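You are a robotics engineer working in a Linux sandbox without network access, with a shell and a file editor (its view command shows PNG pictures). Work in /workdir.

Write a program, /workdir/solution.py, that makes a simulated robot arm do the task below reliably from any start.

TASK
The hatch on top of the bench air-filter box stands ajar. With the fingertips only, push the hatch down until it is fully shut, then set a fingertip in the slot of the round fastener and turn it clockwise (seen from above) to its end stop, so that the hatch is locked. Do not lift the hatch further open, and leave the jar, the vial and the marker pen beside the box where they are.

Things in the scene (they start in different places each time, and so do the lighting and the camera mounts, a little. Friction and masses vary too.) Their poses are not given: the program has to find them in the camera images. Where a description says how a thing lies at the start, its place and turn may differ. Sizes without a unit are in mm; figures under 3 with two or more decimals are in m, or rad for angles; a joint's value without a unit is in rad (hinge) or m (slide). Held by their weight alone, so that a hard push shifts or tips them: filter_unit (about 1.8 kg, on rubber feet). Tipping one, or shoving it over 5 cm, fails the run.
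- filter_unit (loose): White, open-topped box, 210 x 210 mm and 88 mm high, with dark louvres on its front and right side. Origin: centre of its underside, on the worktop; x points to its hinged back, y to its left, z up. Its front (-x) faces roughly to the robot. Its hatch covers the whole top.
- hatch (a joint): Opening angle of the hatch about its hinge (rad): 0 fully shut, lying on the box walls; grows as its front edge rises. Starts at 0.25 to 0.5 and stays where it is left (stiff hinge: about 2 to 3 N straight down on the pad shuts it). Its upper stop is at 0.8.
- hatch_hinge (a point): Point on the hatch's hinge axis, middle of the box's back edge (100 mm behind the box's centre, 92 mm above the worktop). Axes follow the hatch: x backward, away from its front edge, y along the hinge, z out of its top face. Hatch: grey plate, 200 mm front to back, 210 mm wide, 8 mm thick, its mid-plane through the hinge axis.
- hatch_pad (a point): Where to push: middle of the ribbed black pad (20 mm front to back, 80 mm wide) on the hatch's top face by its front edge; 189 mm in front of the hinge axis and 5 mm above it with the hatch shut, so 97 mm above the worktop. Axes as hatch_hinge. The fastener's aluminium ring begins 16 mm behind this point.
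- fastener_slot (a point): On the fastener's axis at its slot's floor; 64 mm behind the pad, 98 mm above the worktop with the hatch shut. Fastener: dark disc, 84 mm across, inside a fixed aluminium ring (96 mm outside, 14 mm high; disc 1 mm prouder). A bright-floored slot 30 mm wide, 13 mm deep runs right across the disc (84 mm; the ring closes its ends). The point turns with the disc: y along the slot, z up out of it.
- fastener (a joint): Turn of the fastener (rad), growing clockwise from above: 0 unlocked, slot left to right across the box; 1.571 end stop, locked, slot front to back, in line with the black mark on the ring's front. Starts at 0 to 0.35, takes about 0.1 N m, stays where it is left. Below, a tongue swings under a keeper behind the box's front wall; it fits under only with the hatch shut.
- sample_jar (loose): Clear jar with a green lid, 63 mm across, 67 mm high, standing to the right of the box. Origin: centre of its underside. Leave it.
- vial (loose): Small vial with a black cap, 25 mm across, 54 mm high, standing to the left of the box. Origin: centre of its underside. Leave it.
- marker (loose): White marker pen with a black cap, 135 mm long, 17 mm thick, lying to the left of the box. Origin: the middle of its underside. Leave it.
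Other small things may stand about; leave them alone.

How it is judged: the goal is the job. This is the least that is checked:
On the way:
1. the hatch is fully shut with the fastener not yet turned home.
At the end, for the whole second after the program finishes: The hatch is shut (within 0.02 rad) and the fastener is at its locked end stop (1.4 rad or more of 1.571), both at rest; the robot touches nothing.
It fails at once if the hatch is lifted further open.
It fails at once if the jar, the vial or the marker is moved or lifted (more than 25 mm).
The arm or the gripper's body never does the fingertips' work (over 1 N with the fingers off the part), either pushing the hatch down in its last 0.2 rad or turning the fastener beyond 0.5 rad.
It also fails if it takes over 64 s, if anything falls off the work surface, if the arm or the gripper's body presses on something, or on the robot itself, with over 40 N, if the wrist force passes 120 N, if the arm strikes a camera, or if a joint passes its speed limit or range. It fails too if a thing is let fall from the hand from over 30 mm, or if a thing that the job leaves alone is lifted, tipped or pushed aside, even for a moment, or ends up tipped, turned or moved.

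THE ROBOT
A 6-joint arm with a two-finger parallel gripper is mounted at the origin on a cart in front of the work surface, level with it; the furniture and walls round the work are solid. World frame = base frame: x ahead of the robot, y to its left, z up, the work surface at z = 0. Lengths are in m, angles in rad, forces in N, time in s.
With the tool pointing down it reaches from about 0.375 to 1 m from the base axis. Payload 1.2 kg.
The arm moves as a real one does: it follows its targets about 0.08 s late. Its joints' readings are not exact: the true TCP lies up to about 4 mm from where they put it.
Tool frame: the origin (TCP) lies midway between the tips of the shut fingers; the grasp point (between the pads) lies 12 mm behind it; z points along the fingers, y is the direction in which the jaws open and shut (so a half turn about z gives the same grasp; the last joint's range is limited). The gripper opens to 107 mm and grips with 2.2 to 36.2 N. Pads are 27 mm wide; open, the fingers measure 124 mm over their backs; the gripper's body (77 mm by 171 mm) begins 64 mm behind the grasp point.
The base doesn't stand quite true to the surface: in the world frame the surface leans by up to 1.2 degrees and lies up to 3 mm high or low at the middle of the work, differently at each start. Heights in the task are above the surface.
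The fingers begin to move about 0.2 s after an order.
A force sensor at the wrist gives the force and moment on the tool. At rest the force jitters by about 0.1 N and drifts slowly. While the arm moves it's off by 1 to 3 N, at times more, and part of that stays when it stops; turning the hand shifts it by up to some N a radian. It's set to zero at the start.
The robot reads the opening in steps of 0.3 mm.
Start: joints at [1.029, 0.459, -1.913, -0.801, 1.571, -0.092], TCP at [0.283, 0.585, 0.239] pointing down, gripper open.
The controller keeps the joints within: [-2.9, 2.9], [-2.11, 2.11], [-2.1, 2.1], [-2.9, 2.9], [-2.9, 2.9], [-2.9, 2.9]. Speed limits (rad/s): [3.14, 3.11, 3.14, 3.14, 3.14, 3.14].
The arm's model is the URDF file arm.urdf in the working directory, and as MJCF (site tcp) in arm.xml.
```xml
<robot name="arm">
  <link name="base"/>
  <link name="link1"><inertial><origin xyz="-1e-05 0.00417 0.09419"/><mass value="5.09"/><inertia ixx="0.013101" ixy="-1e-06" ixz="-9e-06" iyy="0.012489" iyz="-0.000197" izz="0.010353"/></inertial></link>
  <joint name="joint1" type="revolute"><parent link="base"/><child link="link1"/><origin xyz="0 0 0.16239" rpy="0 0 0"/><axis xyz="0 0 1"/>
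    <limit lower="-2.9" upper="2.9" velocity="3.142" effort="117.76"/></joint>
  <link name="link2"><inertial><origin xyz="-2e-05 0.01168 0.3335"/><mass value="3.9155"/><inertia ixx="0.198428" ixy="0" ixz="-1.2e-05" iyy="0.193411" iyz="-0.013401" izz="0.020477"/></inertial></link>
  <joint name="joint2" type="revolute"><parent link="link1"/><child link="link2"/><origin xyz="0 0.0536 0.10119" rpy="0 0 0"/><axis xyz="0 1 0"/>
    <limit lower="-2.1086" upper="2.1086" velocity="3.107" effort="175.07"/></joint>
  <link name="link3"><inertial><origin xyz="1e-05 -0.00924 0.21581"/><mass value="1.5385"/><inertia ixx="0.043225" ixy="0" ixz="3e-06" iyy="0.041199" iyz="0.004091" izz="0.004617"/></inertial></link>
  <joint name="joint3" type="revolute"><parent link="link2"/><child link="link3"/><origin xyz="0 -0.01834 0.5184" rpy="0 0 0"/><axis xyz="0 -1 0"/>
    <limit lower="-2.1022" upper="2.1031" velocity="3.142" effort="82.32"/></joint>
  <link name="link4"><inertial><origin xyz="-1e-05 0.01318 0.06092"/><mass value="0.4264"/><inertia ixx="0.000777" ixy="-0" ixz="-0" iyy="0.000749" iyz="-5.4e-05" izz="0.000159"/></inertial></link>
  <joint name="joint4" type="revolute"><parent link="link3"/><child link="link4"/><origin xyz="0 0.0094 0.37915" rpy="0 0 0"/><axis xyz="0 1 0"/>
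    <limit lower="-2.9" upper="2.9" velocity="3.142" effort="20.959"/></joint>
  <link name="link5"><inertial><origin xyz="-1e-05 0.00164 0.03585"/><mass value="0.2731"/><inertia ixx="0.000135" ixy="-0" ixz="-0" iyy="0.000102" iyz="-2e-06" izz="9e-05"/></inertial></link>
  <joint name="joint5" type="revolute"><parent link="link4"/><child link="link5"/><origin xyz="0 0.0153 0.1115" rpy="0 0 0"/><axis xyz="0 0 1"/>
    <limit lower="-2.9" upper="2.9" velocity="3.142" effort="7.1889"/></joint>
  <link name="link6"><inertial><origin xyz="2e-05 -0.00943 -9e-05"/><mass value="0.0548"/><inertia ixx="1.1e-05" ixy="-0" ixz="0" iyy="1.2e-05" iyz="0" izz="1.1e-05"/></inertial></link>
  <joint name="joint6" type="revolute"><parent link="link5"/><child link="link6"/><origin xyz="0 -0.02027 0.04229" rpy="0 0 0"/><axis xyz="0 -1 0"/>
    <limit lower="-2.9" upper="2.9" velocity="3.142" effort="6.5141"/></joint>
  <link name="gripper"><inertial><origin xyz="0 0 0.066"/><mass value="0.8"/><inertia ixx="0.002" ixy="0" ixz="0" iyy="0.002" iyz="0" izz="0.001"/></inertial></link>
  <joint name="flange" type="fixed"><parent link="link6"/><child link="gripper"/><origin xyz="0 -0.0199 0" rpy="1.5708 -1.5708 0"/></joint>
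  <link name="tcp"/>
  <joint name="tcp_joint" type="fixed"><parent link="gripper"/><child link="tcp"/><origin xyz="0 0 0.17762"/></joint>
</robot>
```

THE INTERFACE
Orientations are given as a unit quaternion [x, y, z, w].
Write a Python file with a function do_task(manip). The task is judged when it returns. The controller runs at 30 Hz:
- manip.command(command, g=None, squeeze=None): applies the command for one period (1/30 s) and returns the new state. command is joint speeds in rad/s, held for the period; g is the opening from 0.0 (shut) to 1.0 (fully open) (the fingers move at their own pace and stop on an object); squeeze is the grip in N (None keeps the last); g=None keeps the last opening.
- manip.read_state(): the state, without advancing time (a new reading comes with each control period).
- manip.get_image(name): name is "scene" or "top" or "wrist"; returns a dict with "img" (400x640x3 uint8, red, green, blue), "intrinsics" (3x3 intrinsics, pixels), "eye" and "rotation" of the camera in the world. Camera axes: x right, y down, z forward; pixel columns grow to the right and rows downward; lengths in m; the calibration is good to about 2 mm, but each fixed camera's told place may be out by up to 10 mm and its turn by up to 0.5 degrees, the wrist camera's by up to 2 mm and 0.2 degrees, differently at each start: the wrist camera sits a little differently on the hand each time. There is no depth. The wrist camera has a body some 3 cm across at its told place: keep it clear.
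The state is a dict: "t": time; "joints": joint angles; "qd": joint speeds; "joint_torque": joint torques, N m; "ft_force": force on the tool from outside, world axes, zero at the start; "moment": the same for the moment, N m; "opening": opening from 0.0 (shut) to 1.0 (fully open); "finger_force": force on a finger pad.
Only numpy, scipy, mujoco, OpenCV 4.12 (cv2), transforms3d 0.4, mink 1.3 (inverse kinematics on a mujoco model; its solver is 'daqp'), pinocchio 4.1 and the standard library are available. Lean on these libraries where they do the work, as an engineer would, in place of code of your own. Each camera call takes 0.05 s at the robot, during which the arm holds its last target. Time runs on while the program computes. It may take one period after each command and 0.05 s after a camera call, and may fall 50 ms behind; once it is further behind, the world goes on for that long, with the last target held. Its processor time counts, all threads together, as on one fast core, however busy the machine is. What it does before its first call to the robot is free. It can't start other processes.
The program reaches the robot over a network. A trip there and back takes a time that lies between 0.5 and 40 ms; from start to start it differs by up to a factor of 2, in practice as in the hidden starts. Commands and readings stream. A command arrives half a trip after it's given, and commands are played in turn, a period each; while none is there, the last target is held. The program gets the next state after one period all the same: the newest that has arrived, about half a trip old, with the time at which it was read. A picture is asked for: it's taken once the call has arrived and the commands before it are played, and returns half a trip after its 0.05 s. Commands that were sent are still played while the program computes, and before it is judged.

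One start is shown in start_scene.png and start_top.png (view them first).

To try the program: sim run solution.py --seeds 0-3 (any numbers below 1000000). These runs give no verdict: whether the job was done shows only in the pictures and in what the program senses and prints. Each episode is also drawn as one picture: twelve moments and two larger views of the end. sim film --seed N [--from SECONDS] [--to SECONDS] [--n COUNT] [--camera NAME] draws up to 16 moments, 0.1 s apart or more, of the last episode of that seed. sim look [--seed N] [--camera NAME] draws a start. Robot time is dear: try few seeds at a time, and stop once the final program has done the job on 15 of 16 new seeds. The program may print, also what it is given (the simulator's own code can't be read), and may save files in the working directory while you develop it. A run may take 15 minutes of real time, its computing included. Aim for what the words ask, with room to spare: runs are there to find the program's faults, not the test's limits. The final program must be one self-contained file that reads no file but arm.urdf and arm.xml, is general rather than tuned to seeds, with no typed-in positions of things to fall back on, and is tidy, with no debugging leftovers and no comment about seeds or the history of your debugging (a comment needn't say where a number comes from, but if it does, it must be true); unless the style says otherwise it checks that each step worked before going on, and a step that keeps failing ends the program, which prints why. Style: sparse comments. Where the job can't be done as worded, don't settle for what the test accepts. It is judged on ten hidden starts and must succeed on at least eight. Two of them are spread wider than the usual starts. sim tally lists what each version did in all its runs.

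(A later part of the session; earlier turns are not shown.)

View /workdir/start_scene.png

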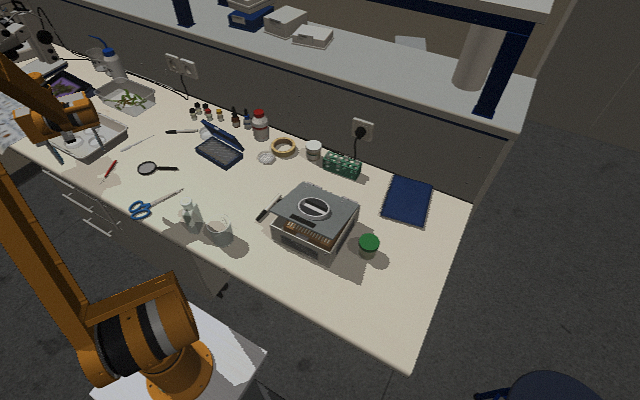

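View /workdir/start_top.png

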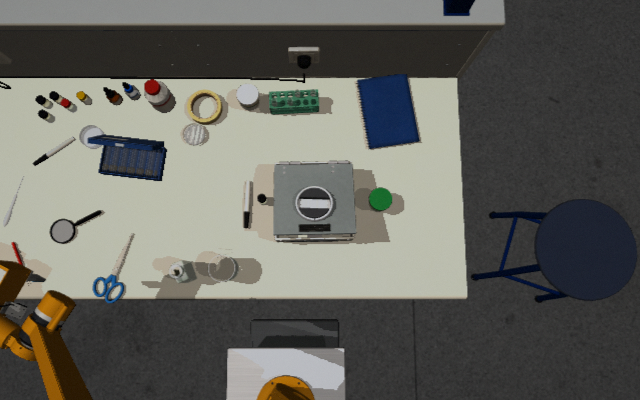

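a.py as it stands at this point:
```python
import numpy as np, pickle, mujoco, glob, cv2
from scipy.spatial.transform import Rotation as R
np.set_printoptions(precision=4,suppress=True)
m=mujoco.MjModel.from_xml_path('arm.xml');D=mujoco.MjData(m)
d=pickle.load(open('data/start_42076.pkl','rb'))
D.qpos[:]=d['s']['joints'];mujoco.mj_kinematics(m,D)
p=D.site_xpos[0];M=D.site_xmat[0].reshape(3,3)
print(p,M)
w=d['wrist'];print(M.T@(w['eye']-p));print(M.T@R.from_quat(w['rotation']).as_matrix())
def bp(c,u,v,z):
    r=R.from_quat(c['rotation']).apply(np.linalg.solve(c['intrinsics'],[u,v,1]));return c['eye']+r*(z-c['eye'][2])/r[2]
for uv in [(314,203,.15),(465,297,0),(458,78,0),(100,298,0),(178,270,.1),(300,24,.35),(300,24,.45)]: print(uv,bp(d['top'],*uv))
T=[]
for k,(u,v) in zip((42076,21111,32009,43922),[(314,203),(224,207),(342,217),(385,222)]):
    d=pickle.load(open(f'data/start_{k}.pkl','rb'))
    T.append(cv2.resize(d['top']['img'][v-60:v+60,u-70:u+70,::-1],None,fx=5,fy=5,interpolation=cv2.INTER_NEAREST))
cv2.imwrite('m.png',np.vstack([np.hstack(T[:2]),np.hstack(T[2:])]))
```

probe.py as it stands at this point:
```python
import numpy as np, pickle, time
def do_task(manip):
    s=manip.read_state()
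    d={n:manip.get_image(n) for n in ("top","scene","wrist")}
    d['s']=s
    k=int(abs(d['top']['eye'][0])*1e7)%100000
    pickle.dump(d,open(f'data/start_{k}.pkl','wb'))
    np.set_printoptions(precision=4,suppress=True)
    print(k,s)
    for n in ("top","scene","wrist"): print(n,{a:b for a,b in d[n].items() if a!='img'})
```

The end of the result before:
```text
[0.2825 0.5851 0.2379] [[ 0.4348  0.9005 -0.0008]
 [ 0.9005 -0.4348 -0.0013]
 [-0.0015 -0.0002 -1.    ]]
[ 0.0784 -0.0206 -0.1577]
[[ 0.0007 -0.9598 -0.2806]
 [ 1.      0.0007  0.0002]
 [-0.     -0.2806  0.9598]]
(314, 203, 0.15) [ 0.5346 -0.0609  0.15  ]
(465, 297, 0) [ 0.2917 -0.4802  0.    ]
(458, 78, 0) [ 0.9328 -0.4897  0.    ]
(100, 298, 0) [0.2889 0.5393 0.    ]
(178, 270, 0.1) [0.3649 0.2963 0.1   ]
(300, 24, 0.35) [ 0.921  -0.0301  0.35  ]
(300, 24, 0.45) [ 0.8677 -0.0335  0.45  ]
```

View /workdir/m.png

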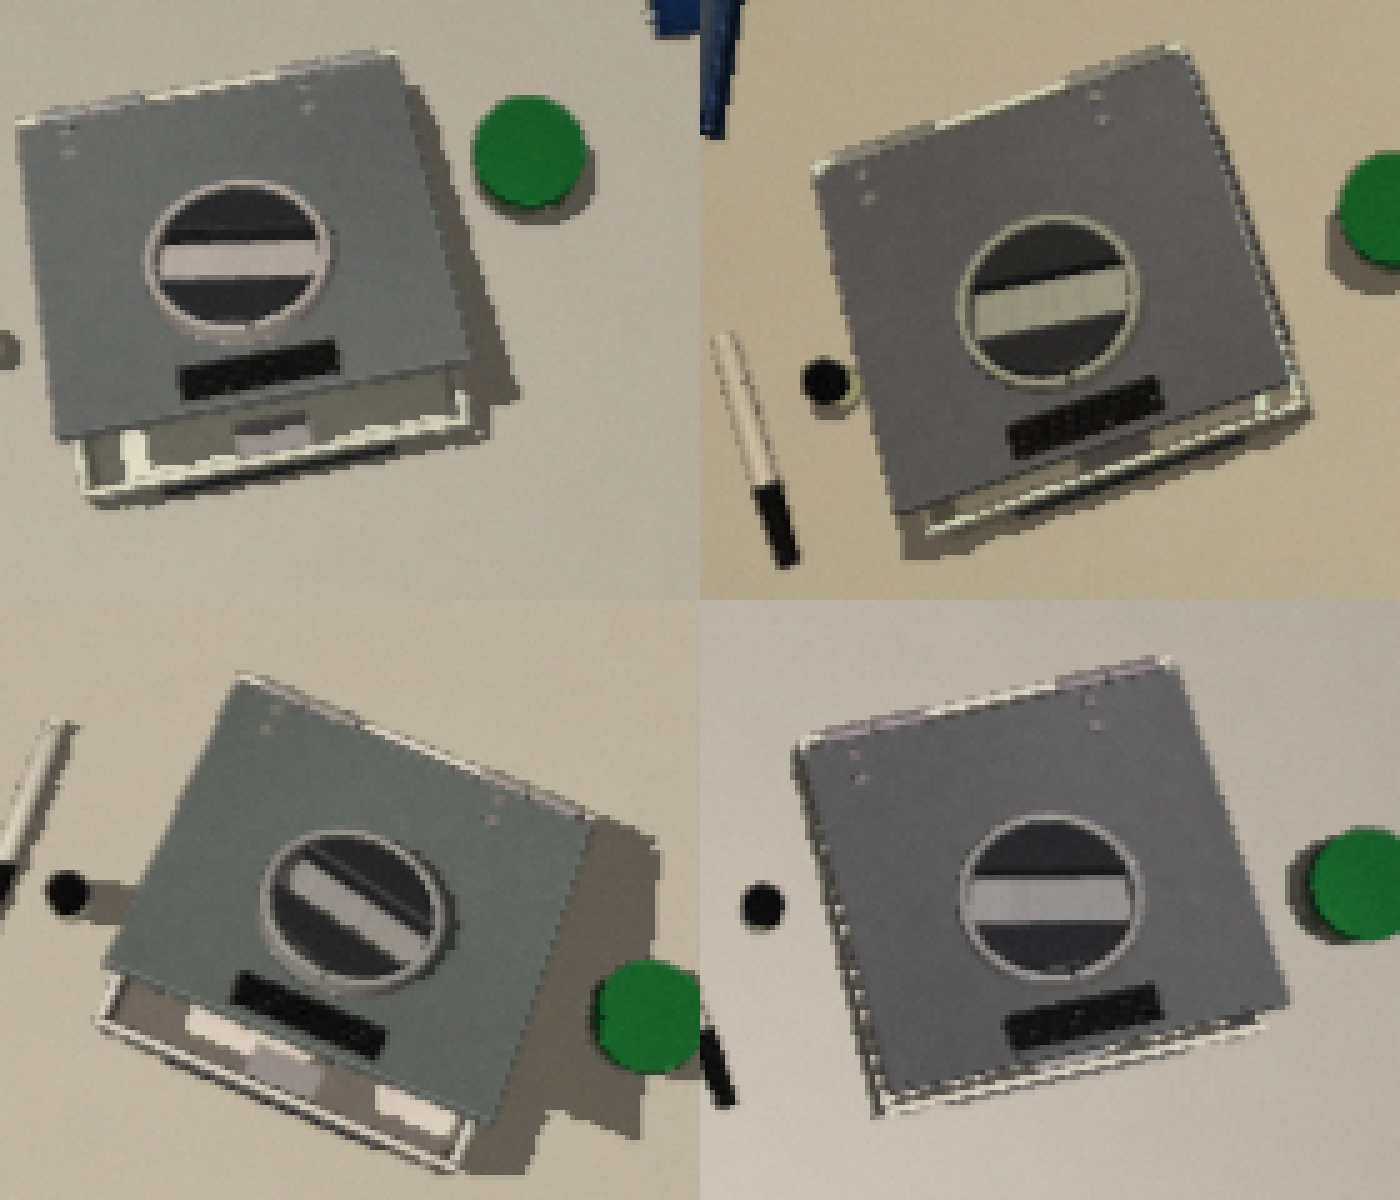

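```bash
cd /workdir; cat > a.py <<'E'
import numpy as np
a,b=.5184,.37915
for flip in (0,1):
  for z in (.1,.25):
    for r in (.4,.45,.5,.55,.6,.65,.7):
        rw=r+(.1538 if flip else -.1538); dz=z+.2178-.2636
        c=(rw*rw+dz*dz-a*a-b*b)/2/a/b; j3=np.arccos(np.clip(c,-1,1)); j2=np.arctan2(rw,dz)-np.arctan2(b*np.sin(j3),a+b*c)
        print(flip,z,r,np.round([j2,-j3,(4.712 if flip else 1.571)-j2-j3],2))
E
python3 a.py; for s in $(seq 10 29); do sim look --seed $s --camera top >/dev/null; done; python3 -c "
import cv2,numpy as np
I=[cv2.imread(f'pics/look_{i}.png')[60:400,130:490] for i in range(9,29)]
cv2.imwrite('m.png',np.vstack([np.hstack(I[i:i+5]) for i in range(0,20,5)]))"
```

View /workdir/m.png

```text
0 0.1 0.4 [ 0.59 -2.66 -1.68]
0 0.1 0.45 [ 0.58 -2.53 -1.54]
0 0.1 0.5 [ 0.6  -2.4  -1.42]
0 0.1 0.55 [ 0.62 -2.27 -1.32]
0 0.1 0.6 [ 0.66 -2.14 -1.22]
0 0.1 0.65 [ 0.7  -2.   -1.13]
0 0.1 0.7 [ 0.75 -1.86 -1.03]
0 0.25 0.4 [ 0.06 -2.48 -0.97]
0 0.25 0.45 [ 0.15 -2.37 -0.95]
0 0.25 0.5 [ 0.23 -2.26 -0.92]
0 0.25 0.55 [ 0.3  -2.15 -0.87]
0 0.25 0.6 [ 0.37 -2.02 -0.82]
0 0.25 0.65 [ 0.45 -1.89 -0.77]
0 0.25 0.7 [ 0.52 -1.76 -0.7 ]
1 0.1 0.4 [ 0.76 -1.84  2.12]
1 0.1 0.45 [ 0.81 -1.69  2.22]
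1 0.1 0.5 [ 0.87 -1.53  2.31]
1 0.1 0.55 [ 0.94 -1.35  2.42]
1 0.1 0.6 [ 1.02 -1.16  2.53]
1 0.1 0.65 [ 1.12 -0.93  2.67]
1 0.1 0.7 [ 1.25 -0.62  2.84]
1 0.25 0.4 [ 0.53 -1.73  2.45]
1 0.25 0.45 [ 0.61 -1.59  2.52]
1 0.25 0.5 [ 0.69 -1.43  2.6 ]
1 0.25 0.55 [ 0.78 -1.25  2.69]
1 0.25 0.6 [ 0.87 -1.04  2.79]
1 0.25 0.65 [ 0.99 -0.79  2.93]
1 0.25 0.7 [ 1.16 -0.42  3.13]
```

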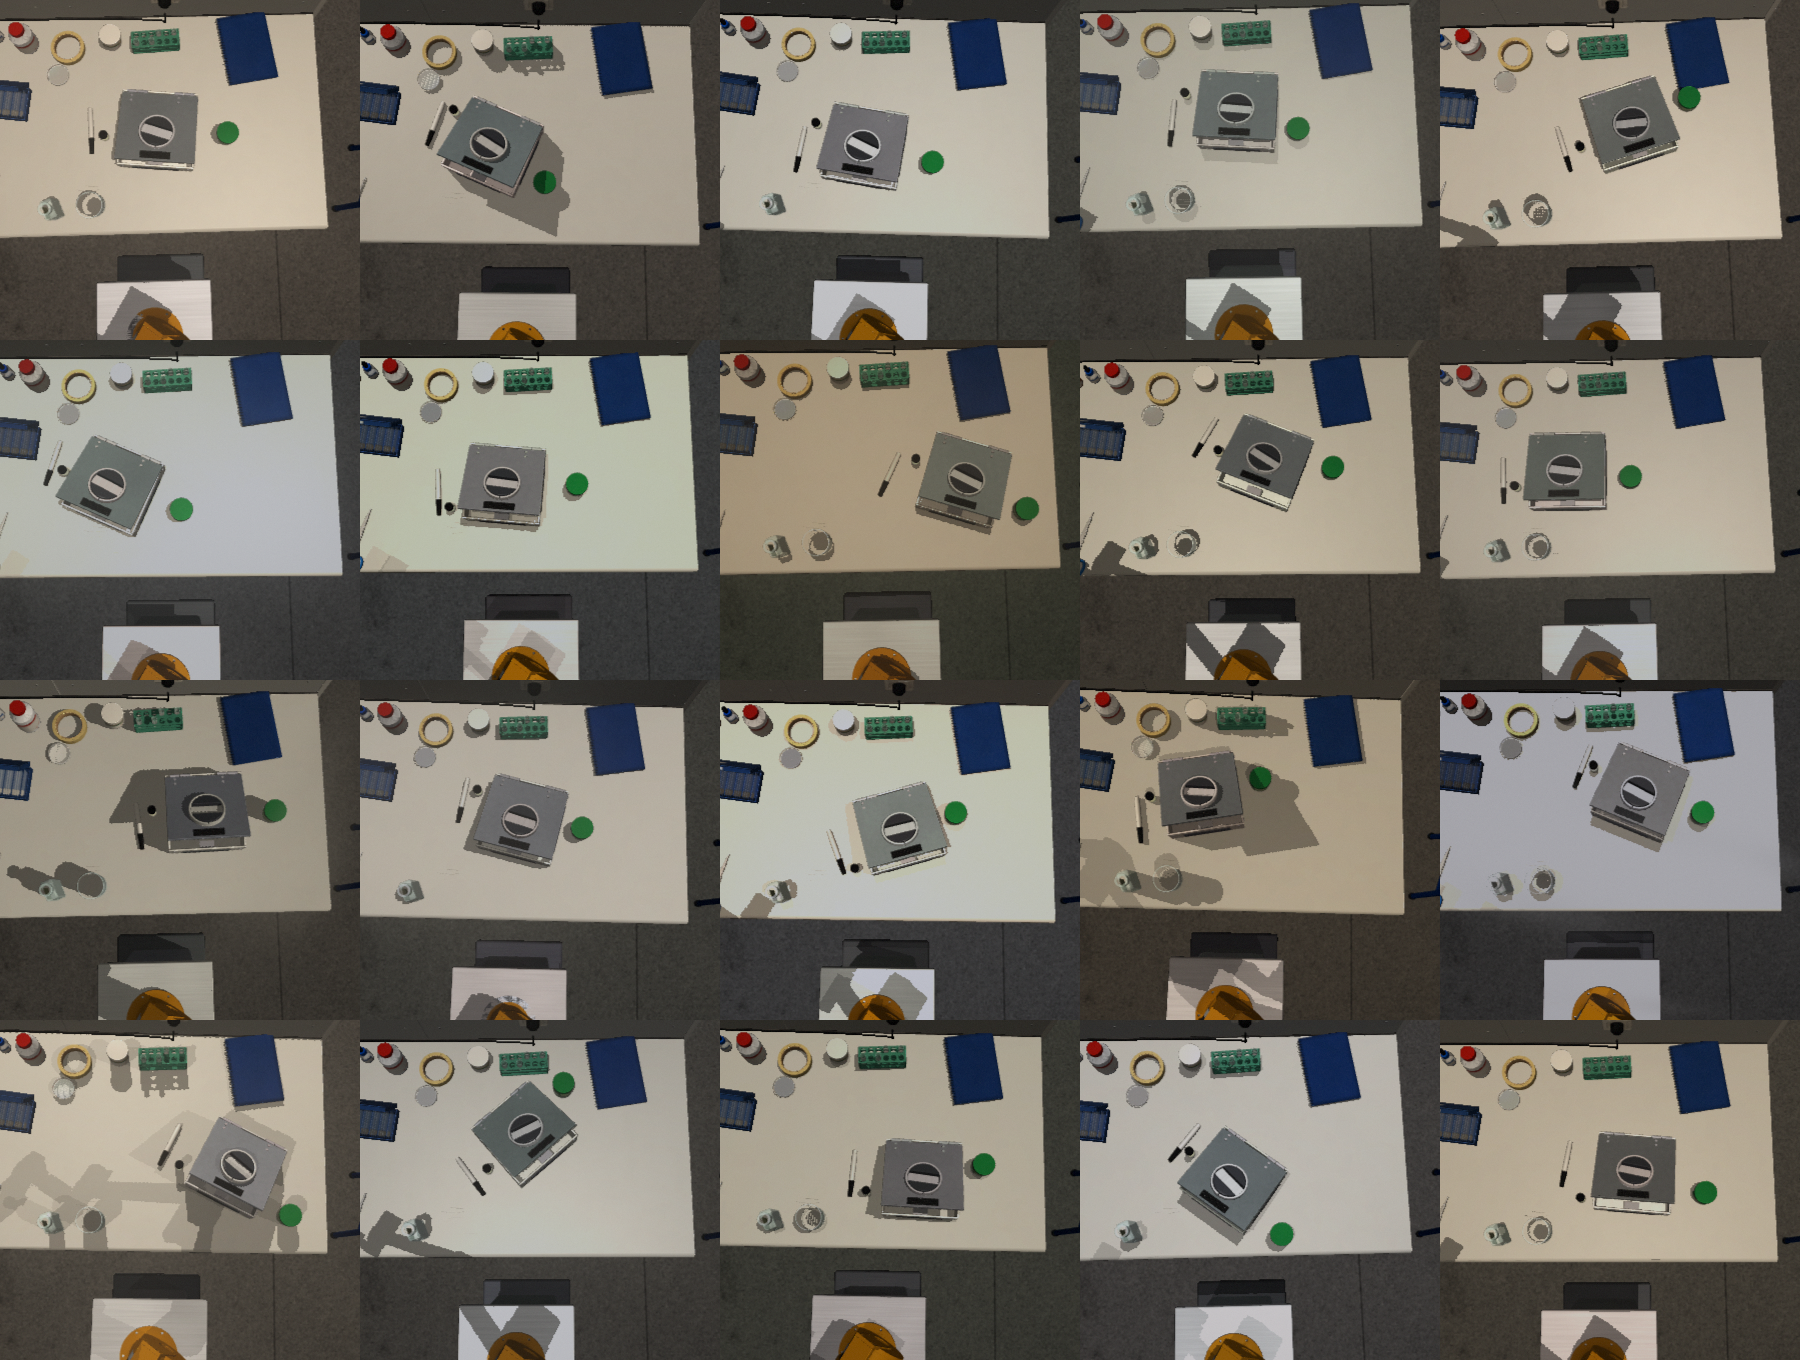

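```bash
cd /workdir; cat > base.py <<'E'
"""Push the filter box's hatch shut, then lock its quarter-turn fastener."""
from typing import NamedTuple

import cv2
import mink
import mujoco
import numpy as np
from scipy.ndimage import map_coordinates
from scipy.optimize import least_squares
from scipy.spatial.transform import Rotation

DT = 1 / 30
UP = np.array([0.0, 0.0, 1.0])

# Hatch geometry, in the hinge's frame.
HINGE_HEIGHT = 0.092
PLATE_LENGTH, PLATE_HALF_WIDTH, PLATE_TOP = 0.200, 0.105, 0.004
PAD = np.array([-0.189, 0.0, 0.005])
PAD_HALF = (0.010, 0.040)
SLOT = np.array([-0.125, 0.0, 0.006])
SLOT_HALF_WIDTH, SLOT_DEPTH = 0.015, 0.013
DISC_RADIUS, RING_RADIUS = 0.042, 0.048
LOCKED = np.pi / 2


class StepFailed(Exception):
    pass


def rot(axes, angles):
    return Rotation.from_euler(axes, angles).as_matrix()


class Hatch(NamedTuple):
    """The hinge's pose in the world, and the fastener's turn."""
    x: float
    y: float
    z: float
    yaw: float
    angle: float
    roll: float
    turn: float

    @property
    def axes(self):
        return rot("ZXY", [self.yaw, self.roll, self.angle])

    def point(self, local):
        return np.asarray(local) @ self.axes.T + self[:3]


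# ---------------------------------------------------------------- vision

class View:
    def __init__(self, shot):
        grey = cv2.cvtColor(shot["img"], cv2.COLOR_RGB2GRAY).astype(np.float32)
        self.grey = cv2.GaussianBlur(grey, (0, 0), 0.7)
        self.intrinsics = np.asarray(shot["intrinsics"])
        self.eye = np.asarray(shot["eye"])
        self.axes = Rotation.from_quat(shot["rotation"]).as_matrix()

    def project(self, points):
        rays = (points - self.eye) @ self.axes @ self.intrinsics.T
        return rays[..., :2] / rays[..., 2:]

    def sample(self, pixels):
        return map_coordinates(self.grey, [pixels[..., 1], pixels[..., 0]], order=1, mode="nearest")


def hatch_template(yaw, angle, turn, cell):
    """The shades round the fastener as seen from straight above."""
    span = np.arange(-round(0.08 / cell), round(0.08 / cell) + 1) * cell
    wx, wy = np.meshgrid(span, span, indexing="ij")
    x = (wx * np.cos(yaw) + wy * np.sin(yaw)) / np.cos(angle)
    y = wy * np.cos(yaw) - wx * np.sin(yaw)
    radius = np.hypot(x, y)
    from_pad = x - (PAD[0] - SLOT[0]) + SLOT_DEPTH * np.tan(angle)
    shade = np.full(x.shape, 100, np.float32)
    shade[radius < RING_RADIUS] = 145
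    shade[(radius < DISC_RADIUS) & (abs(x * np.cos(turn) - y * np.sin(turn)) > 0.8 * SLOT_HALF_WIDTH)] = 45
    shade[(abs(from_pad) < PAD_HALF[0]) & (abs(y) < PAD_HALF[1])] = 22
    mask = (from_pad > -PAD_HALF[0]) & (x < 0.07) & (abs(y) < 0.07)
    return np.log(cv2.GaussianBlur(shade, (0, 0), 0.8) + 10), mask.astype(np.uint8)


def search_hatch(view):
    """Rough pose of the hatch anywhere within reach, and how well it matched."""
    cell, angle = 0.004, 0.38
    level = Hatch(0, 0, HINGE_HEIGHT, 0, angle, 0, 0).point(SLOT + SLOT_DEPTH * UP)[2]
    grid = np.stack(np.meshgrid(np.arange(0.25, 0.95, cell), np.arange(-0.6, 0.6, cell), level,
                                indexing="ij"), -1)[:, :, 0]
    plan = np.log(view.sample(view.project(grid)) + 10)
    best, best_score = None, -1.0
    for yaw in np.arange(-1.2, 1.21, 0.1):
        for slant in (0.35, 0.6):
            for turn in (0.06, 0.28):
                shade, mask = hatch_template(yaw, slant, turn, cell)
                scores = cv2.matchTemplate(plan, shade, cv2.TM_CCOEFF_NORMED, mask=mask)
                scores[~(abs(scores) <= 1)] = 0
                i, j = np.unravel_index(scores.argmax(), scores.shape)
                if scores[i, j] > best_score:
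                    hatch = Hatch(0, 0, HINGE_HEIGHT, yaw, angle, 0, turn)
                    shift = grid[i + len(shade) // 2, j + len(shade) // 2] - hatch.point(SLOT + SLOT_DEPTH * UP)
                    best, best_score = hatch._replace(x=shift[0], y=shift[1]), scores[i, j]
    return best, best_score


# ---------------------------------------------------------------- motion

def ease(s):
    return s ** 3 * (10 - 15 * s + 6 * s * s)


def tool_axes(place, heading, lean=0.0):
    """Fingers down with tool x along `heading`, their tips leant away from the base."""
    bearing = np.arctan2(place[1], place[0])
    return rot("ZYZ", [bearing, -lean, heading - bearing]) @ np.diag([1.0, -1.0, -1.0])


class Arm:
    def __init__(self, manip):
        self.model = mujoco.MjModel.from_xml_path("arm.xml")
        self.config = mink.Configuration(self.model)
        self.task = mink.FrameTask("tcp", "site", position_cost=1.0, orientation_cost=0.3)
        self.limits = [mink.ConfigurationLimit(self.model, min_distance_from_limits=0.04)]
        self.manip = manip
        self.state = manip.read_state()
        self.target = np.array(self.state["joints"], float)

    def pose(self, joints=None):
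        self.config.update(self.target if joints is None else np.asarray(joints))
        site = self.config.data.site("tcp")
        return site.xpos.copy(), site.xmat.reshape(3, 3).copy()

    @property
    def tip(self):
        return self.pose(self.state["joints"])[0]

    @property
    def force(self):
        return np.asarray(self.state["ft_force"])

    def solve(self, place, axes, guess=None):
        self.config.update(self.target if guess is None else guess)
        self.task.set_target(mink.SE3.from_rotation_and_translation(mink.SO3.from_matrix(axes), place))
        for _ in range(60):
            if np.linalg.norm(self.task.compute_error(self.config)) < 2e-5:
                return self.config.q
            speed = mink.solve_ik(self.config, [self.task], 1.0, "daqp", damping=1e-6, limits=self.limits)
            self.config.integrate_inplace(speed, 0.3 / max(0.3, abs(speed).max()))
        raise StepFailed(f"the arm cannot reach {np.round(place, 3)}")

    def step(self, joints, opening=None):
        speed = (joints - self.target) / DT
        speed /= max(1.0, abs(speed).max() / 2.0)
        self.state = self.manip.command(speed, g=opening)
        self.target = self.target + speed * DT

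    def rest(self, seconds):
        """Hold still; returns the mean force over the second half of the wait."""
        forces = []
        for _ in range(round(seconds / DT)):
            self.step(self.target)
            forces.append(self.force)
        return np.mean(forces[len(forces) // 2:], axis=0)

    def move_joints(self, goal, speed=0.8):
        start = self.target
        count = int(max(0.6, abs(goal - start).max() / speed) / DT)
        for s in ease(np.arange(1, count + 1) / count):
            self.step(start + s * (goal - start))

    def move(self, place, axes, speed=0.12):
        start, start_axes = self.pose()
        swing = Rotation.from_matrix(axes @ start_axes.T).as_rotvec()
        count = int(max(0.6, np.linalg.norm(place - start) / speed, np.linalg.norm(swing) / 0.8) / DT)
        for s in ease(np.arange(1, count + 1) / count):
            self.step(self.solve(start + s * (place - start), Rotation.from_rotvec(s * swing).as_matrix() @ start_axes))
E
cat > a.py <<'E'
from base import *
import pickle,glob,time
np.set_printoptions(precision=3,suppress=True)
for f in glob.glob('data/start*'):
    d=pickle.load(open(f,'rb'));t=time.process_time();h,s=search_hatch(View(d['top']));print(f,np.array(h),s,time.process_time()-t)
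for i in range(9,29):
    d['top']['img']=cv2.imread(f'pics/look_{i}.png')[...,::-1].copy();h,s=search_hatch(View(d['top']));print(i+1,np.array(h),s,np.hypot(*h._replace(angle=0).point(SLOT)[:2]))
class M:
    def read_state(s): return d['s']
a=Arm(M());p=h.point(SLOT);p[2]=.33
b=np.arctan2(p[1],p[0])
q=a.solve(p,tool_axes(p,h.yaw-np.pi/2,.4),np.array([b,.5,-1.5,2.3,-1.57,0]));print(q)
q0=a.solve(a.pose()[0]+.12*UP,a.pose()[1])
for s in np.linspace(0,1,11): print(a.pose(q0+s*(q-q0))[0])
E
python3 a.py
```

```text
data/start_21111.pkl [0.598 0.192 0.092 0.3   0.38  0.    0.06 ] 0.9345349 0.957751217
data/start_32009.pkl [ 0.578 -0.182  0.092 -0.4    0.38   0.     0.28 ] 0.927376 0.9186641870000001
data/start_43922.pkl [ 0.569 -0.234  0.092  0.2    0.38   0.     0.28 ] 0.9333121 0.9173696119999999
data/start_42076.pkl [0.665 0.022 0.092 0.2   0.38  0.    0.28 ] 0.9445379 0.9198977560000001
10 [ 0.674  0.001  0.092 -0.1    0.38   0.     0.28 ] 0.9061832 0.5502832769480169
11 [ 0.634  0.042  0.092 -0.4    0.38   0.     0.28 ] 0.91843396 0.527074198147988
12 [ 0.633  0.022  0.092 -0.2    0.38   0.     0.28 ] 0.9387937 0.5125291999753389
13 [ 0.734  0.001  0.092 -0.1    0.38   0.     0.06 ] 0.9296546 0.6102667666014369
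14 [ 0.69  -0.048  0.092  0.3    0.38   0.     0.28 ] 0.94762874 0.5770018115307716
15 [ 0.63   0.094  0.092 -0.4    0.38   0.     0.06 ] 0.91808355 0.5345609363159004
16 [ 0.642  0.037  0.092 -0.1    0.38   0.     0.06 ] 0.91856116 0.5204834819767241
17 [ 0.653 -0.238  0.092 -0.2    0.38   0.     0.28 ] 0.90347075 0.5714639808570225
18 [ 0.702 -0.102  0.092 -0.4    0.38   0.     0.28 ] 0.95485926 0.5897533312305784
19 [0.678 0.107 0.092 0.1   0.38  0.    0.28 ] 0.9042351 0.562099947379594
20 [ 0.678 -0.109  0.092  0.1    0.38   0.     0.06 ] 0.8800705 0.5672996249517738
21 [ 0.646 -0.032  0.092 -0.3    0.38   0.     0.06 ] 0.9111918 0.5267697441110343
22 [ 0.626 -0.02   0.092  0.3    0.38   0.     0.06 ] 0.92698324 0.5099128066715053
23 [0.725 0.134 0.092 0.2   0.38  0.    0.28 ] 0.911997 0.6121059807874737
24 [ 0.714 -0.142  0.092 -0.4    0.38   0.     0.06 ] 0.8754831 0.6065894363663179
25 [ 0.622 -0.252  0.092 -0.5    0.38   0.     0.28 ] 0.8781231 0.5469284708440157
26 [0.705 0.058 0.092 0.7   0.38  0.    0.28 ] 0.941957 0.6101968009485226
27 [ 0.602 -0.123  0.092 -0.1    0.38   0.     0.06 ] 0.923495 0.4906972765674612
28 [ 0.58  -0.03   0.092 -0.6    0.38   0.     0.28 ] 0.9292329 0.4785846783271572
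29 [ 0.622 -0.099  0.092 -0.1    0.38   0.     0.06 ] 0.9336849 0.5055540847307335
[-0.309  0.435 -1.524  2.357 -1.625 -1.769]
[0.282 0.585 0.358]
[0.378 0.457 0.337]
[0.446 0.328 0.35 ]
[0.498 0.215 0.383]
[0.545 0.124 0.417]
[0.587 0.052 0.434]
[ 0.619 -0.006  0.426]
[ 0.628 -0.054  0.396]
[ 0.609 -0.086  0.357]
[ 0.564 -0.097  0.329]
[ 0.509 -0.088  0.33 ]
```

```bash
cd /workdir; cat base.py > probe.py; cat >> probe.py <<'E'
import pickle
def do_task(manip):
    np.set_printoptions(precision=4,suppress=True)
    a=Arm(manip); out=[]
    def snap():
        f=a.rest(.5); d={n:manip.get_image(n) for n in ("top","scene","wrist")}; d['s']=a.state; out.append(d)
        print(round(a.state['t'],2),a.target,a.state['joints']-a.target,a.tip-a.pose()[0],f,a.state['moment'],a.state['joint_torque'])
    snap()
    h,s=search_hatch(View(out[0]['top']))
    a.step(a.target,0.0)
    a.move(a.pose()[0]+.12*UP,a.pose()[1])
    c=h.point(SLOT);b=np.arctan2(c[1],c[0]);hd=h.yaw-np.pi/2
    def view(z,hd,lean,off=.045):
        p=c-off*np.array([np.cos(hd),np.sin(hd),0]);p[2]=z
        return p,tool_axes(p,hd,lean)
    q=a.solve(*view(.33,hd,.4),np.array([b,.5,-1.5,2.3,-1.57,0]))
    a.move_joints(q);snap()
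    a.move(*view(.26,hd,.3));snap()
    a.move(*view(.24,hd,.15));snap()
    a.move(*view(.24,hd-1.57,.15));snap()
    k=int(abs(out[0]['top']['eye'][0])*1e7)%100000
    pickle.dump((np.array(h),out),open(f'data/views_{k}.pkl','wb'))
E
sim run probe.py --seeds 0-0; ls data pics | grep -v look;  python3 -c "
import cv2,numpy as np,pickle
h,o=pickle.load(open('data/views_42076.pkl','rb'))
cv2.imwrite('m.png',np.vstack([np.hstack([d[n]['img'][...,::-1] for n in ('top','scene','wrist')]) for d in o[1:]]))"
```

View /workdir/m.png

```text
seed 0: ran (13.97 s, 0.97 s of it while the program computed)
  peaks (forces smoothed over 0.04 s; joint_speed as a share of its limit): {'wrist_N': 1.02, 'joint_speed': 0.48}
  printed:
    0.49 [ 1.0286  0.4591 -1.9133 -0.8     1.5708 -0.0924] [ 0.  0. -0. -0. -0.  0.] [-0. -0. -0.] [ 0.0109 -0.0161 -0.0117] [0.0064 0.0024 0.0041] [ -0.1098 -21.0966   8.1289  -1.9409  -0.0243  -0.0098]
    7.17 [-0.0513  0.4888 -1.4354  2.3913 -1.6214 -1.8119] [ 0.0001 -0.0006  0.0003 -0.0006 -0.0001 -0.    ] [0.0002 0.0001 0.0004] [ 1.2536 -8.3788  0.6819] [-0.2747  0.2035 -0.1794] [ -1.2841 -17.9999   7.7563   1.714   -0.0871  -0.0798]
    8.49 [-0.0457  0.5959 -1.4679  2.3508 -1.6076 -1.811 ] [ 0.     -0.0018  0.0002 -0.0005 -0.     -0.    ] [ 0.0002 -0.      0.001 ] [ 1.2752 -8.5882  0.5662] [-0.2945  0.1584 -0.162 ] [  0.8055 -24.3238   6.7439   1.3984   0.0628   0.0782]
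    9.8 [-0.0379  0.6922 -1.3869  2.4844 -1.5882 -1.8074] [ 0.0001 -0.0015  0.0003 -0.0006  0.      0.    ] [0.0003 0.     0.0008] [ 1.2258 -8.5107  0.2873] [-0.3065  0.0537 -0.1322] [  0.5263 -26.4553   6.6282   2.0288   0.0499   0.0916]
    12.45 [-0.0929  0.7851 -1.1984  2.5798 -1.5867 -0.2925] [ 0.     -0.0007  0.0003 -0.0006 -0.      0.0001] [0.0003 0.     0.0004] [-4.8002 -6.3422 -0.6948] [-0.22    0.2863 -0.0797] [ -1.3714 -24.3014   7.2193   2.0154   0.0796   0.074 ]
seed 0 drawn, picture: /workdir/pics/film_5_0.png
1 run
data:
start_21111.pkl
start_32009.pkl
start_42076.pkl
start_43922.pkl
views_42076.pkl

pics:
film_5_0.png
```

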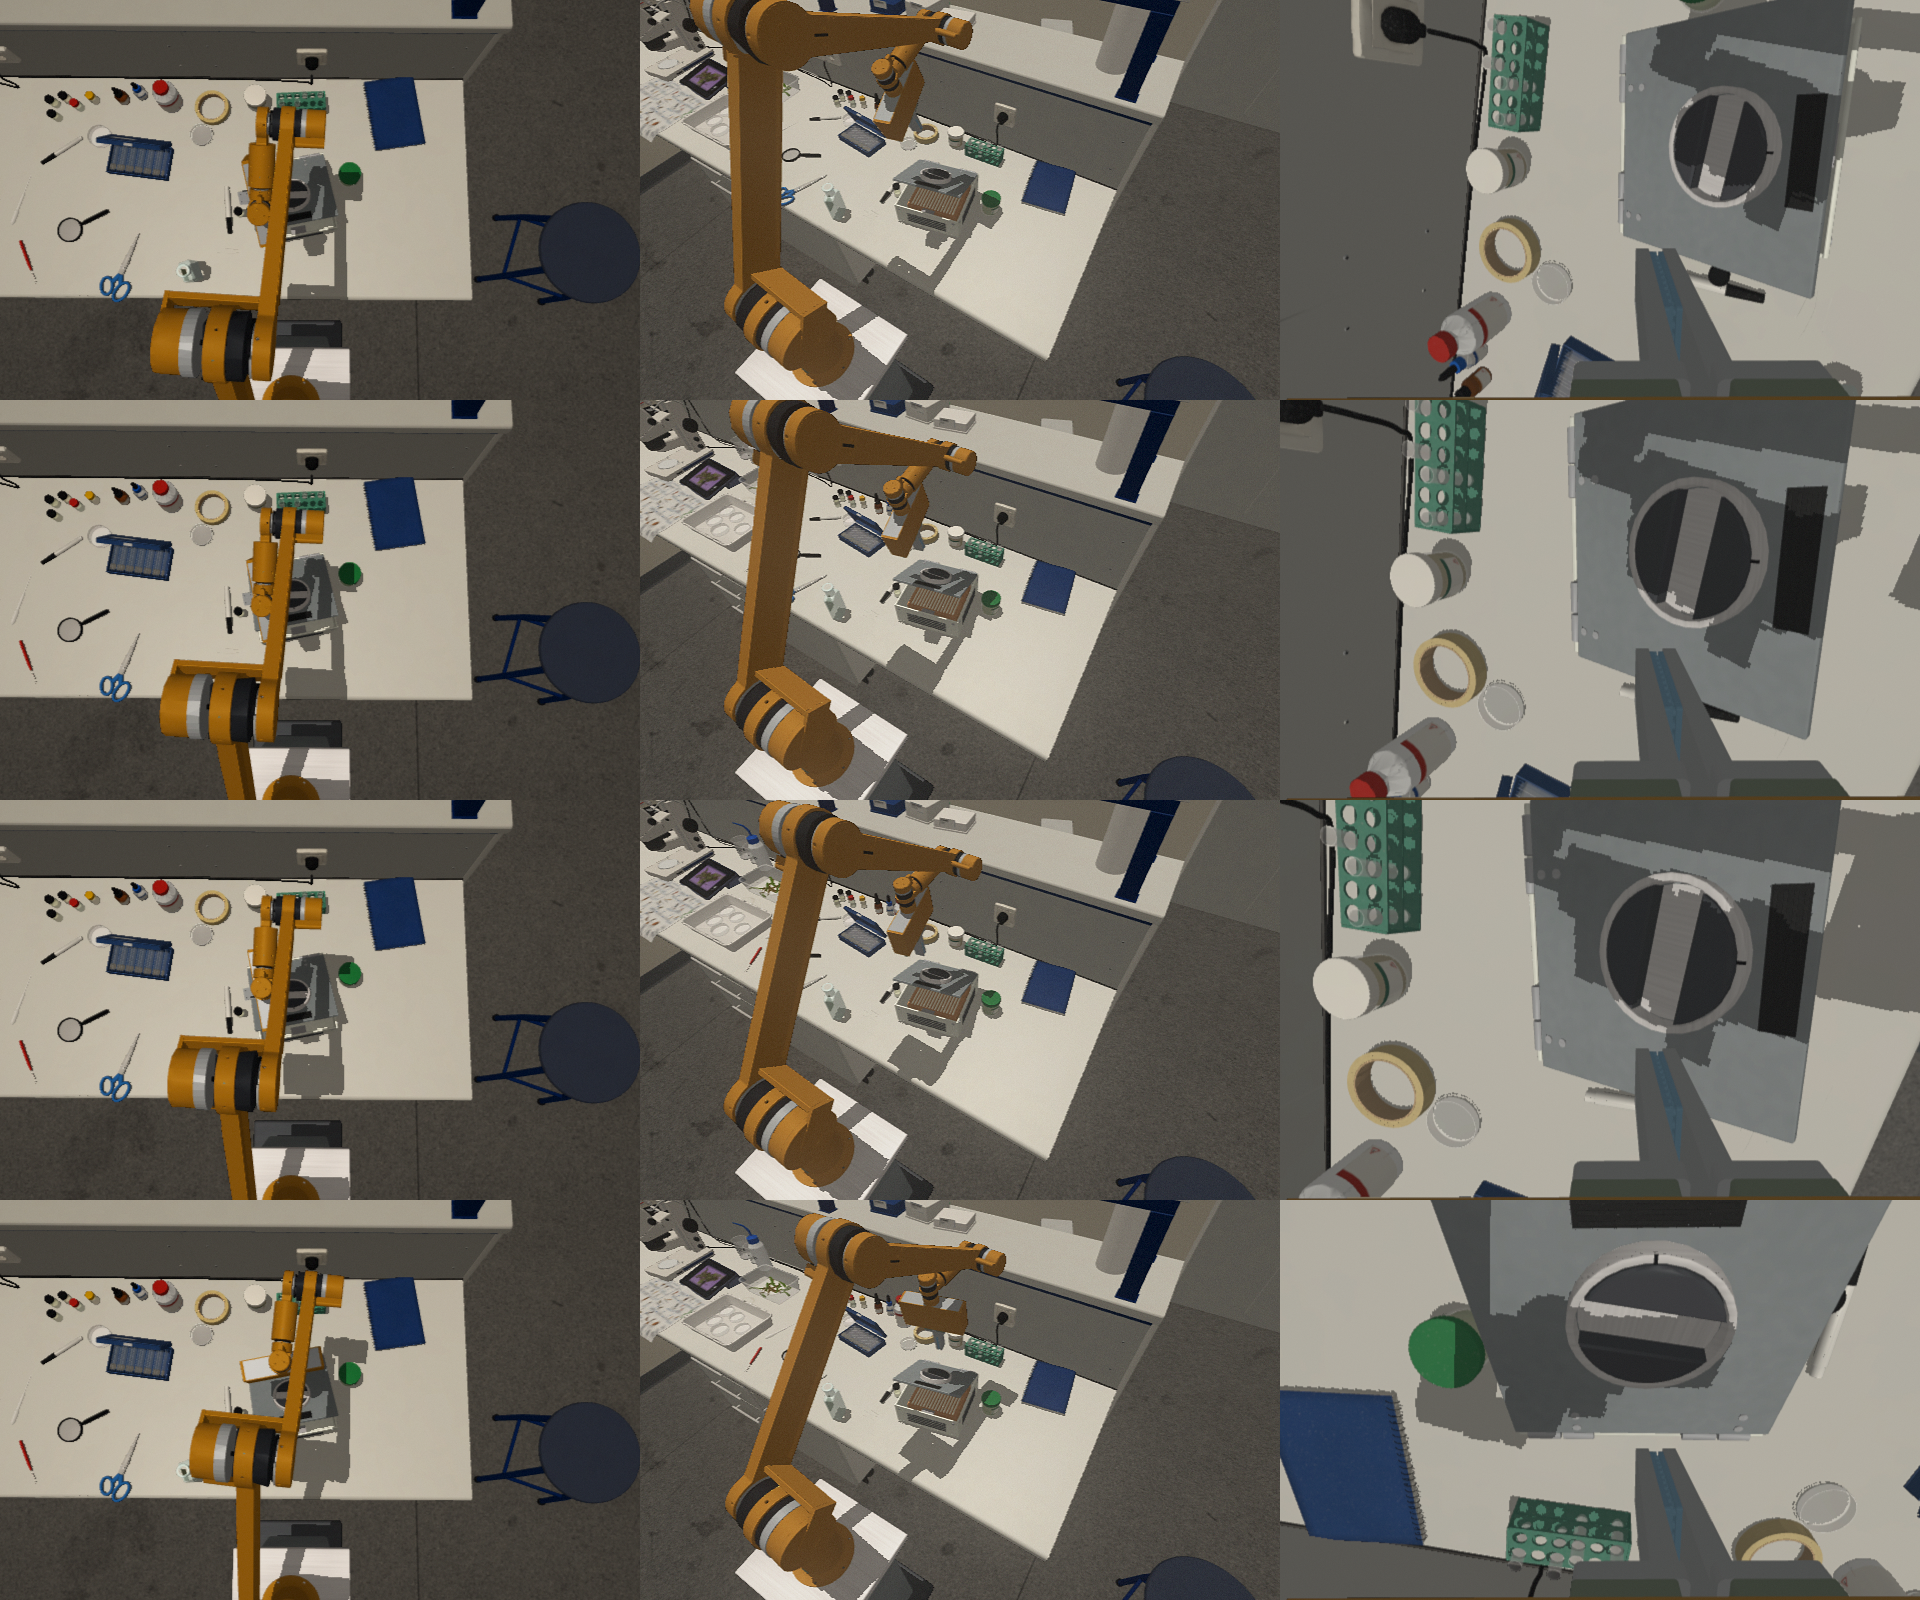

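```bash
cd /workdir; python3 - <<'E'
s=open('base.py').read()
new='''def hatch_edges(turn, eye):
    """Points on the dark parts' outlines, and their dark-to-bright normals, in the hinge's frame."""
    spin = rot("z", -turn)
    eye_across = (eye - SLOT) @ spin[:, 0]
    disc, pad = [], []
    for side in (-1, 1):
        for a in np.linspace(-1.05, 1.05, 24):
            normal = side * np.array([np.cos(a), np.sin(a), 0])
            disc.append((DISC_RADIUS * normal + SLOT_DEPTH * UP, normal))
        # A slot wall that faces the camera is dark down to the floor.
        level = 0 if side * eye_across < SLOT_HALF_WIDTH else SLOT_DEPTH
        disc += [([side * SLOT_HALF_WIDTH, y, level], [-side, 0, 0]) for y in np.linspace(-0.03, 0.03, 18)]
        pad += [([side * PAD_HALF[0], y, 0], [side, 0, 0]) for y in np.linspace(-0.036, 0.036, 18)]
        pad += [([x, side * PAD_HALF[1], 0], [0, side, 0]) for x in np.linspace(-0.007, 0.007, 8)]
    disc, pad = np.array(disc) @ spin.T, np.array(pad)
    return np.vstack([disc[:, 0] + SLOT, pad[:, 0] + PAD]), np.vstack([disc[:, 1], pad[:, 1]])


def edge_rays(view, hatch, reach):
    """Sight lines to the strongest image edge near each model point, and which of them are distinct."""
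    points, normals = hatch_edges(hatch.turn, hatch.local(view.eye))
    offsets = np.arange(-reach - 0.001, reach + 0.001, 0.0002)
    lines = hatch.point(points[:, None] + offsets[:, None] * normals[:, None])
    shade = np.sqrt(view.sample(lines))
    rise = shade[:, 10:] - shade[:, :-10]
    return lines[np.arange(len(lines)), rise.argmax(axis=1) + 5] - view.eye, rise.max(axis=1) > 0.6


def fit_hatch(view, prior, spread):
    """Fit the hatch's outlines to the image; returns the pose and the share of edge points that agree."""
    def misses(values, rays):
        hatch = Hatch(*values)
        eye, rays = hatch.local(view.eye), rays @ hatch.axes
        points, normals = hatch_edges(hatch.turn, eye)
        seen = eye + rays * (points[:, 2:] - eye[2]) / rays[:, 2:]
        return np.sum((seen - points) * normals, axis=1)

    def residuals(values, rays, weights):
        return np.r_[weights * misses(values, rays) / 0.001, (values - prior) / spread]

    values = np.array(prior)
    for reach in (0.012, 0.010, 0.007, 0.005, 0.003, 0.002, 0.002):
        rays, distinct = edge_rays(view, Hatch(*values), reach)
        weights = distinct
        for _ in range(2):
            values = least_squares(residuals, values, args=(rays, weights), x_scale=spread, max_nfev=4).x
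            weights = distinct / np.hypot(1, 4 * misses(values, rays) / reach)
    return Hatch(*values), np.mean(distinct & (abs(misses(values, rays)) < 0.001))


def search_turn(view, hatch):
    """The fastener's rough turn: the direction of the brightest band across the disc."""
    turns = np.arange(-0.4, 2.0, 0.04)
    band = np.array([[x, y, SLOT_DEPTH / 2] for x in np.linspace(-0.013, 0.013, 9)
                     for y in np.linspace(-0.034, 0.034, 21)])
    shades = [np.log(view.sample(hatch.point(band @ rot("z", turn) + SLOT)) + 10).mean() for turn in turns]
    return turns[np.argmax(shades)]


# ---------------------------------------------------------------- motion
'''
s=s.replace('# ---------------------------------------------------------------- motion\n',new)
s=s.replace('''+ self[:3]
''','''+ self[:3]

    def local(self, point):
        return (point - self[:3]) @ self.axes
''')
s=s.replace('''    def sample(self, pixels):
''','''    def sample(self, points):
        pixels = self.project(points)
''').replace('view.sample(view.project(grid))','view.sample(grid)')
open('base.py','w').write(s)
E
cat > ov.py <<'E'
from base import *
def overlay(shot,h):
    v=View(shot);im=cv2.resize(shot['img'][...,::-1],None,fx=2,fy=2,interpolation=cv2.INTER_CUBIC)
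    P,_=hatch_edges(h.turn,h.local(v.eye))
    for u in v.project(h.point(P)): cv2.circle(im,tuple(np.round(u*2+.5).astype(int).tolist()),1,(0,0,255),-1)
    c=v.project(h.point([[0,.105,.004],[0,-.105,.004],[-.2,-.105,.004],[-.2,.105,.004]]))
    cv2.polylines(im,[np.round(c*2+.5).astype(np.int32)],True,(0,255,0));return im
E
cat > a.py <<'E'
from ov import *
import pickle,time
np.set_printoptions(precision=4,suppress=True)
h,o=pickle.load(open('data/views_42076.pkl','rb'));I=[]
for d in o[1:]:
    v=View(d['wrist']);h,s=search_hatch(v);print(np.array(h),s);t=time.process_time()
    h,s=fit_hatch(v,h,np.array([.03,.03,.004,.2,.2,.012,.3]));print('  ',np.array(h),s,h.point(PAD),h.point(SLOT),time.process_time()-t)
    I.append(overlay(d['wrist'],h)[:,400:])
cv2.imwrite('m.png',np.vstack([np.hstack(I[:2]),np.hstack(I[2:])]))
def ray(c,u,v):
    V=View(c);r=V.axes@np.linalg.solve(V.intrinsics,[u,v,1]);return V.eye,r
e1,r1=ray(o[0]['top'],512,27);e2,r2=ray(o[0]['scene'],509,118)
t=np.linalg.lstsq(np.c_[r1,-r2],e2-e1,rcond=None)[0];print('shelf',e1+t[0]*r1,e2+t[1]*r2)
E
python3 a.py
```

View /workdir/m.png

```text
[0.6569 0.0217 0.092  0.2    0.38   0.     0.28  ] 0.8186438
   [0.6546 0.0227 0.0981 0.2097 0.43   0.0005 0.1875] 0.8897058823529411 [ 0.4886 -0.0127  0.1815] [ 0.5459 -0.0005  0.1557] 0.22016174100000008
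[0.6585 0.0109 0.092  0.1    0.38   0.     0.06  ] 0.79729825
   [0.6536 0.0225 0.0988 0.2088 0.4417 0.0027 0.1876] 0.9191176470588235 [ 0.4885 -0.0127  0.1841] [ 0.5456 -0.0005  0.1577] 0.21479599500000024
[0.6529 0.0257 0.092  0.2    0.38   0.     0.28  ] 0.77645785
   [0.6534 0.022  0.0991 0.2057 0.4444 0.0036 0.1829] 0.9191176470588235 [ 0.4885 -0.0127  0.1849] [ 0.5455 -0.0007  0.1583] 0.21761168799999986
[0.6542 0.0362 0.092  0.3    0.38   0.     0.28  ] 0.7190551
   [ 0.654   0.0223  0.0981  0.2128  0.4461 -0.001   0.1974] 0.6029411764705882 [ 0.4894 -0.0132  0.1841] [ 0.5463 -0.0009  0.1574] 0.21396939500000034
shelf [ 0.9225 -0.5242  0.3283] [ 0.9123 -0.4953  0.311 ]
```

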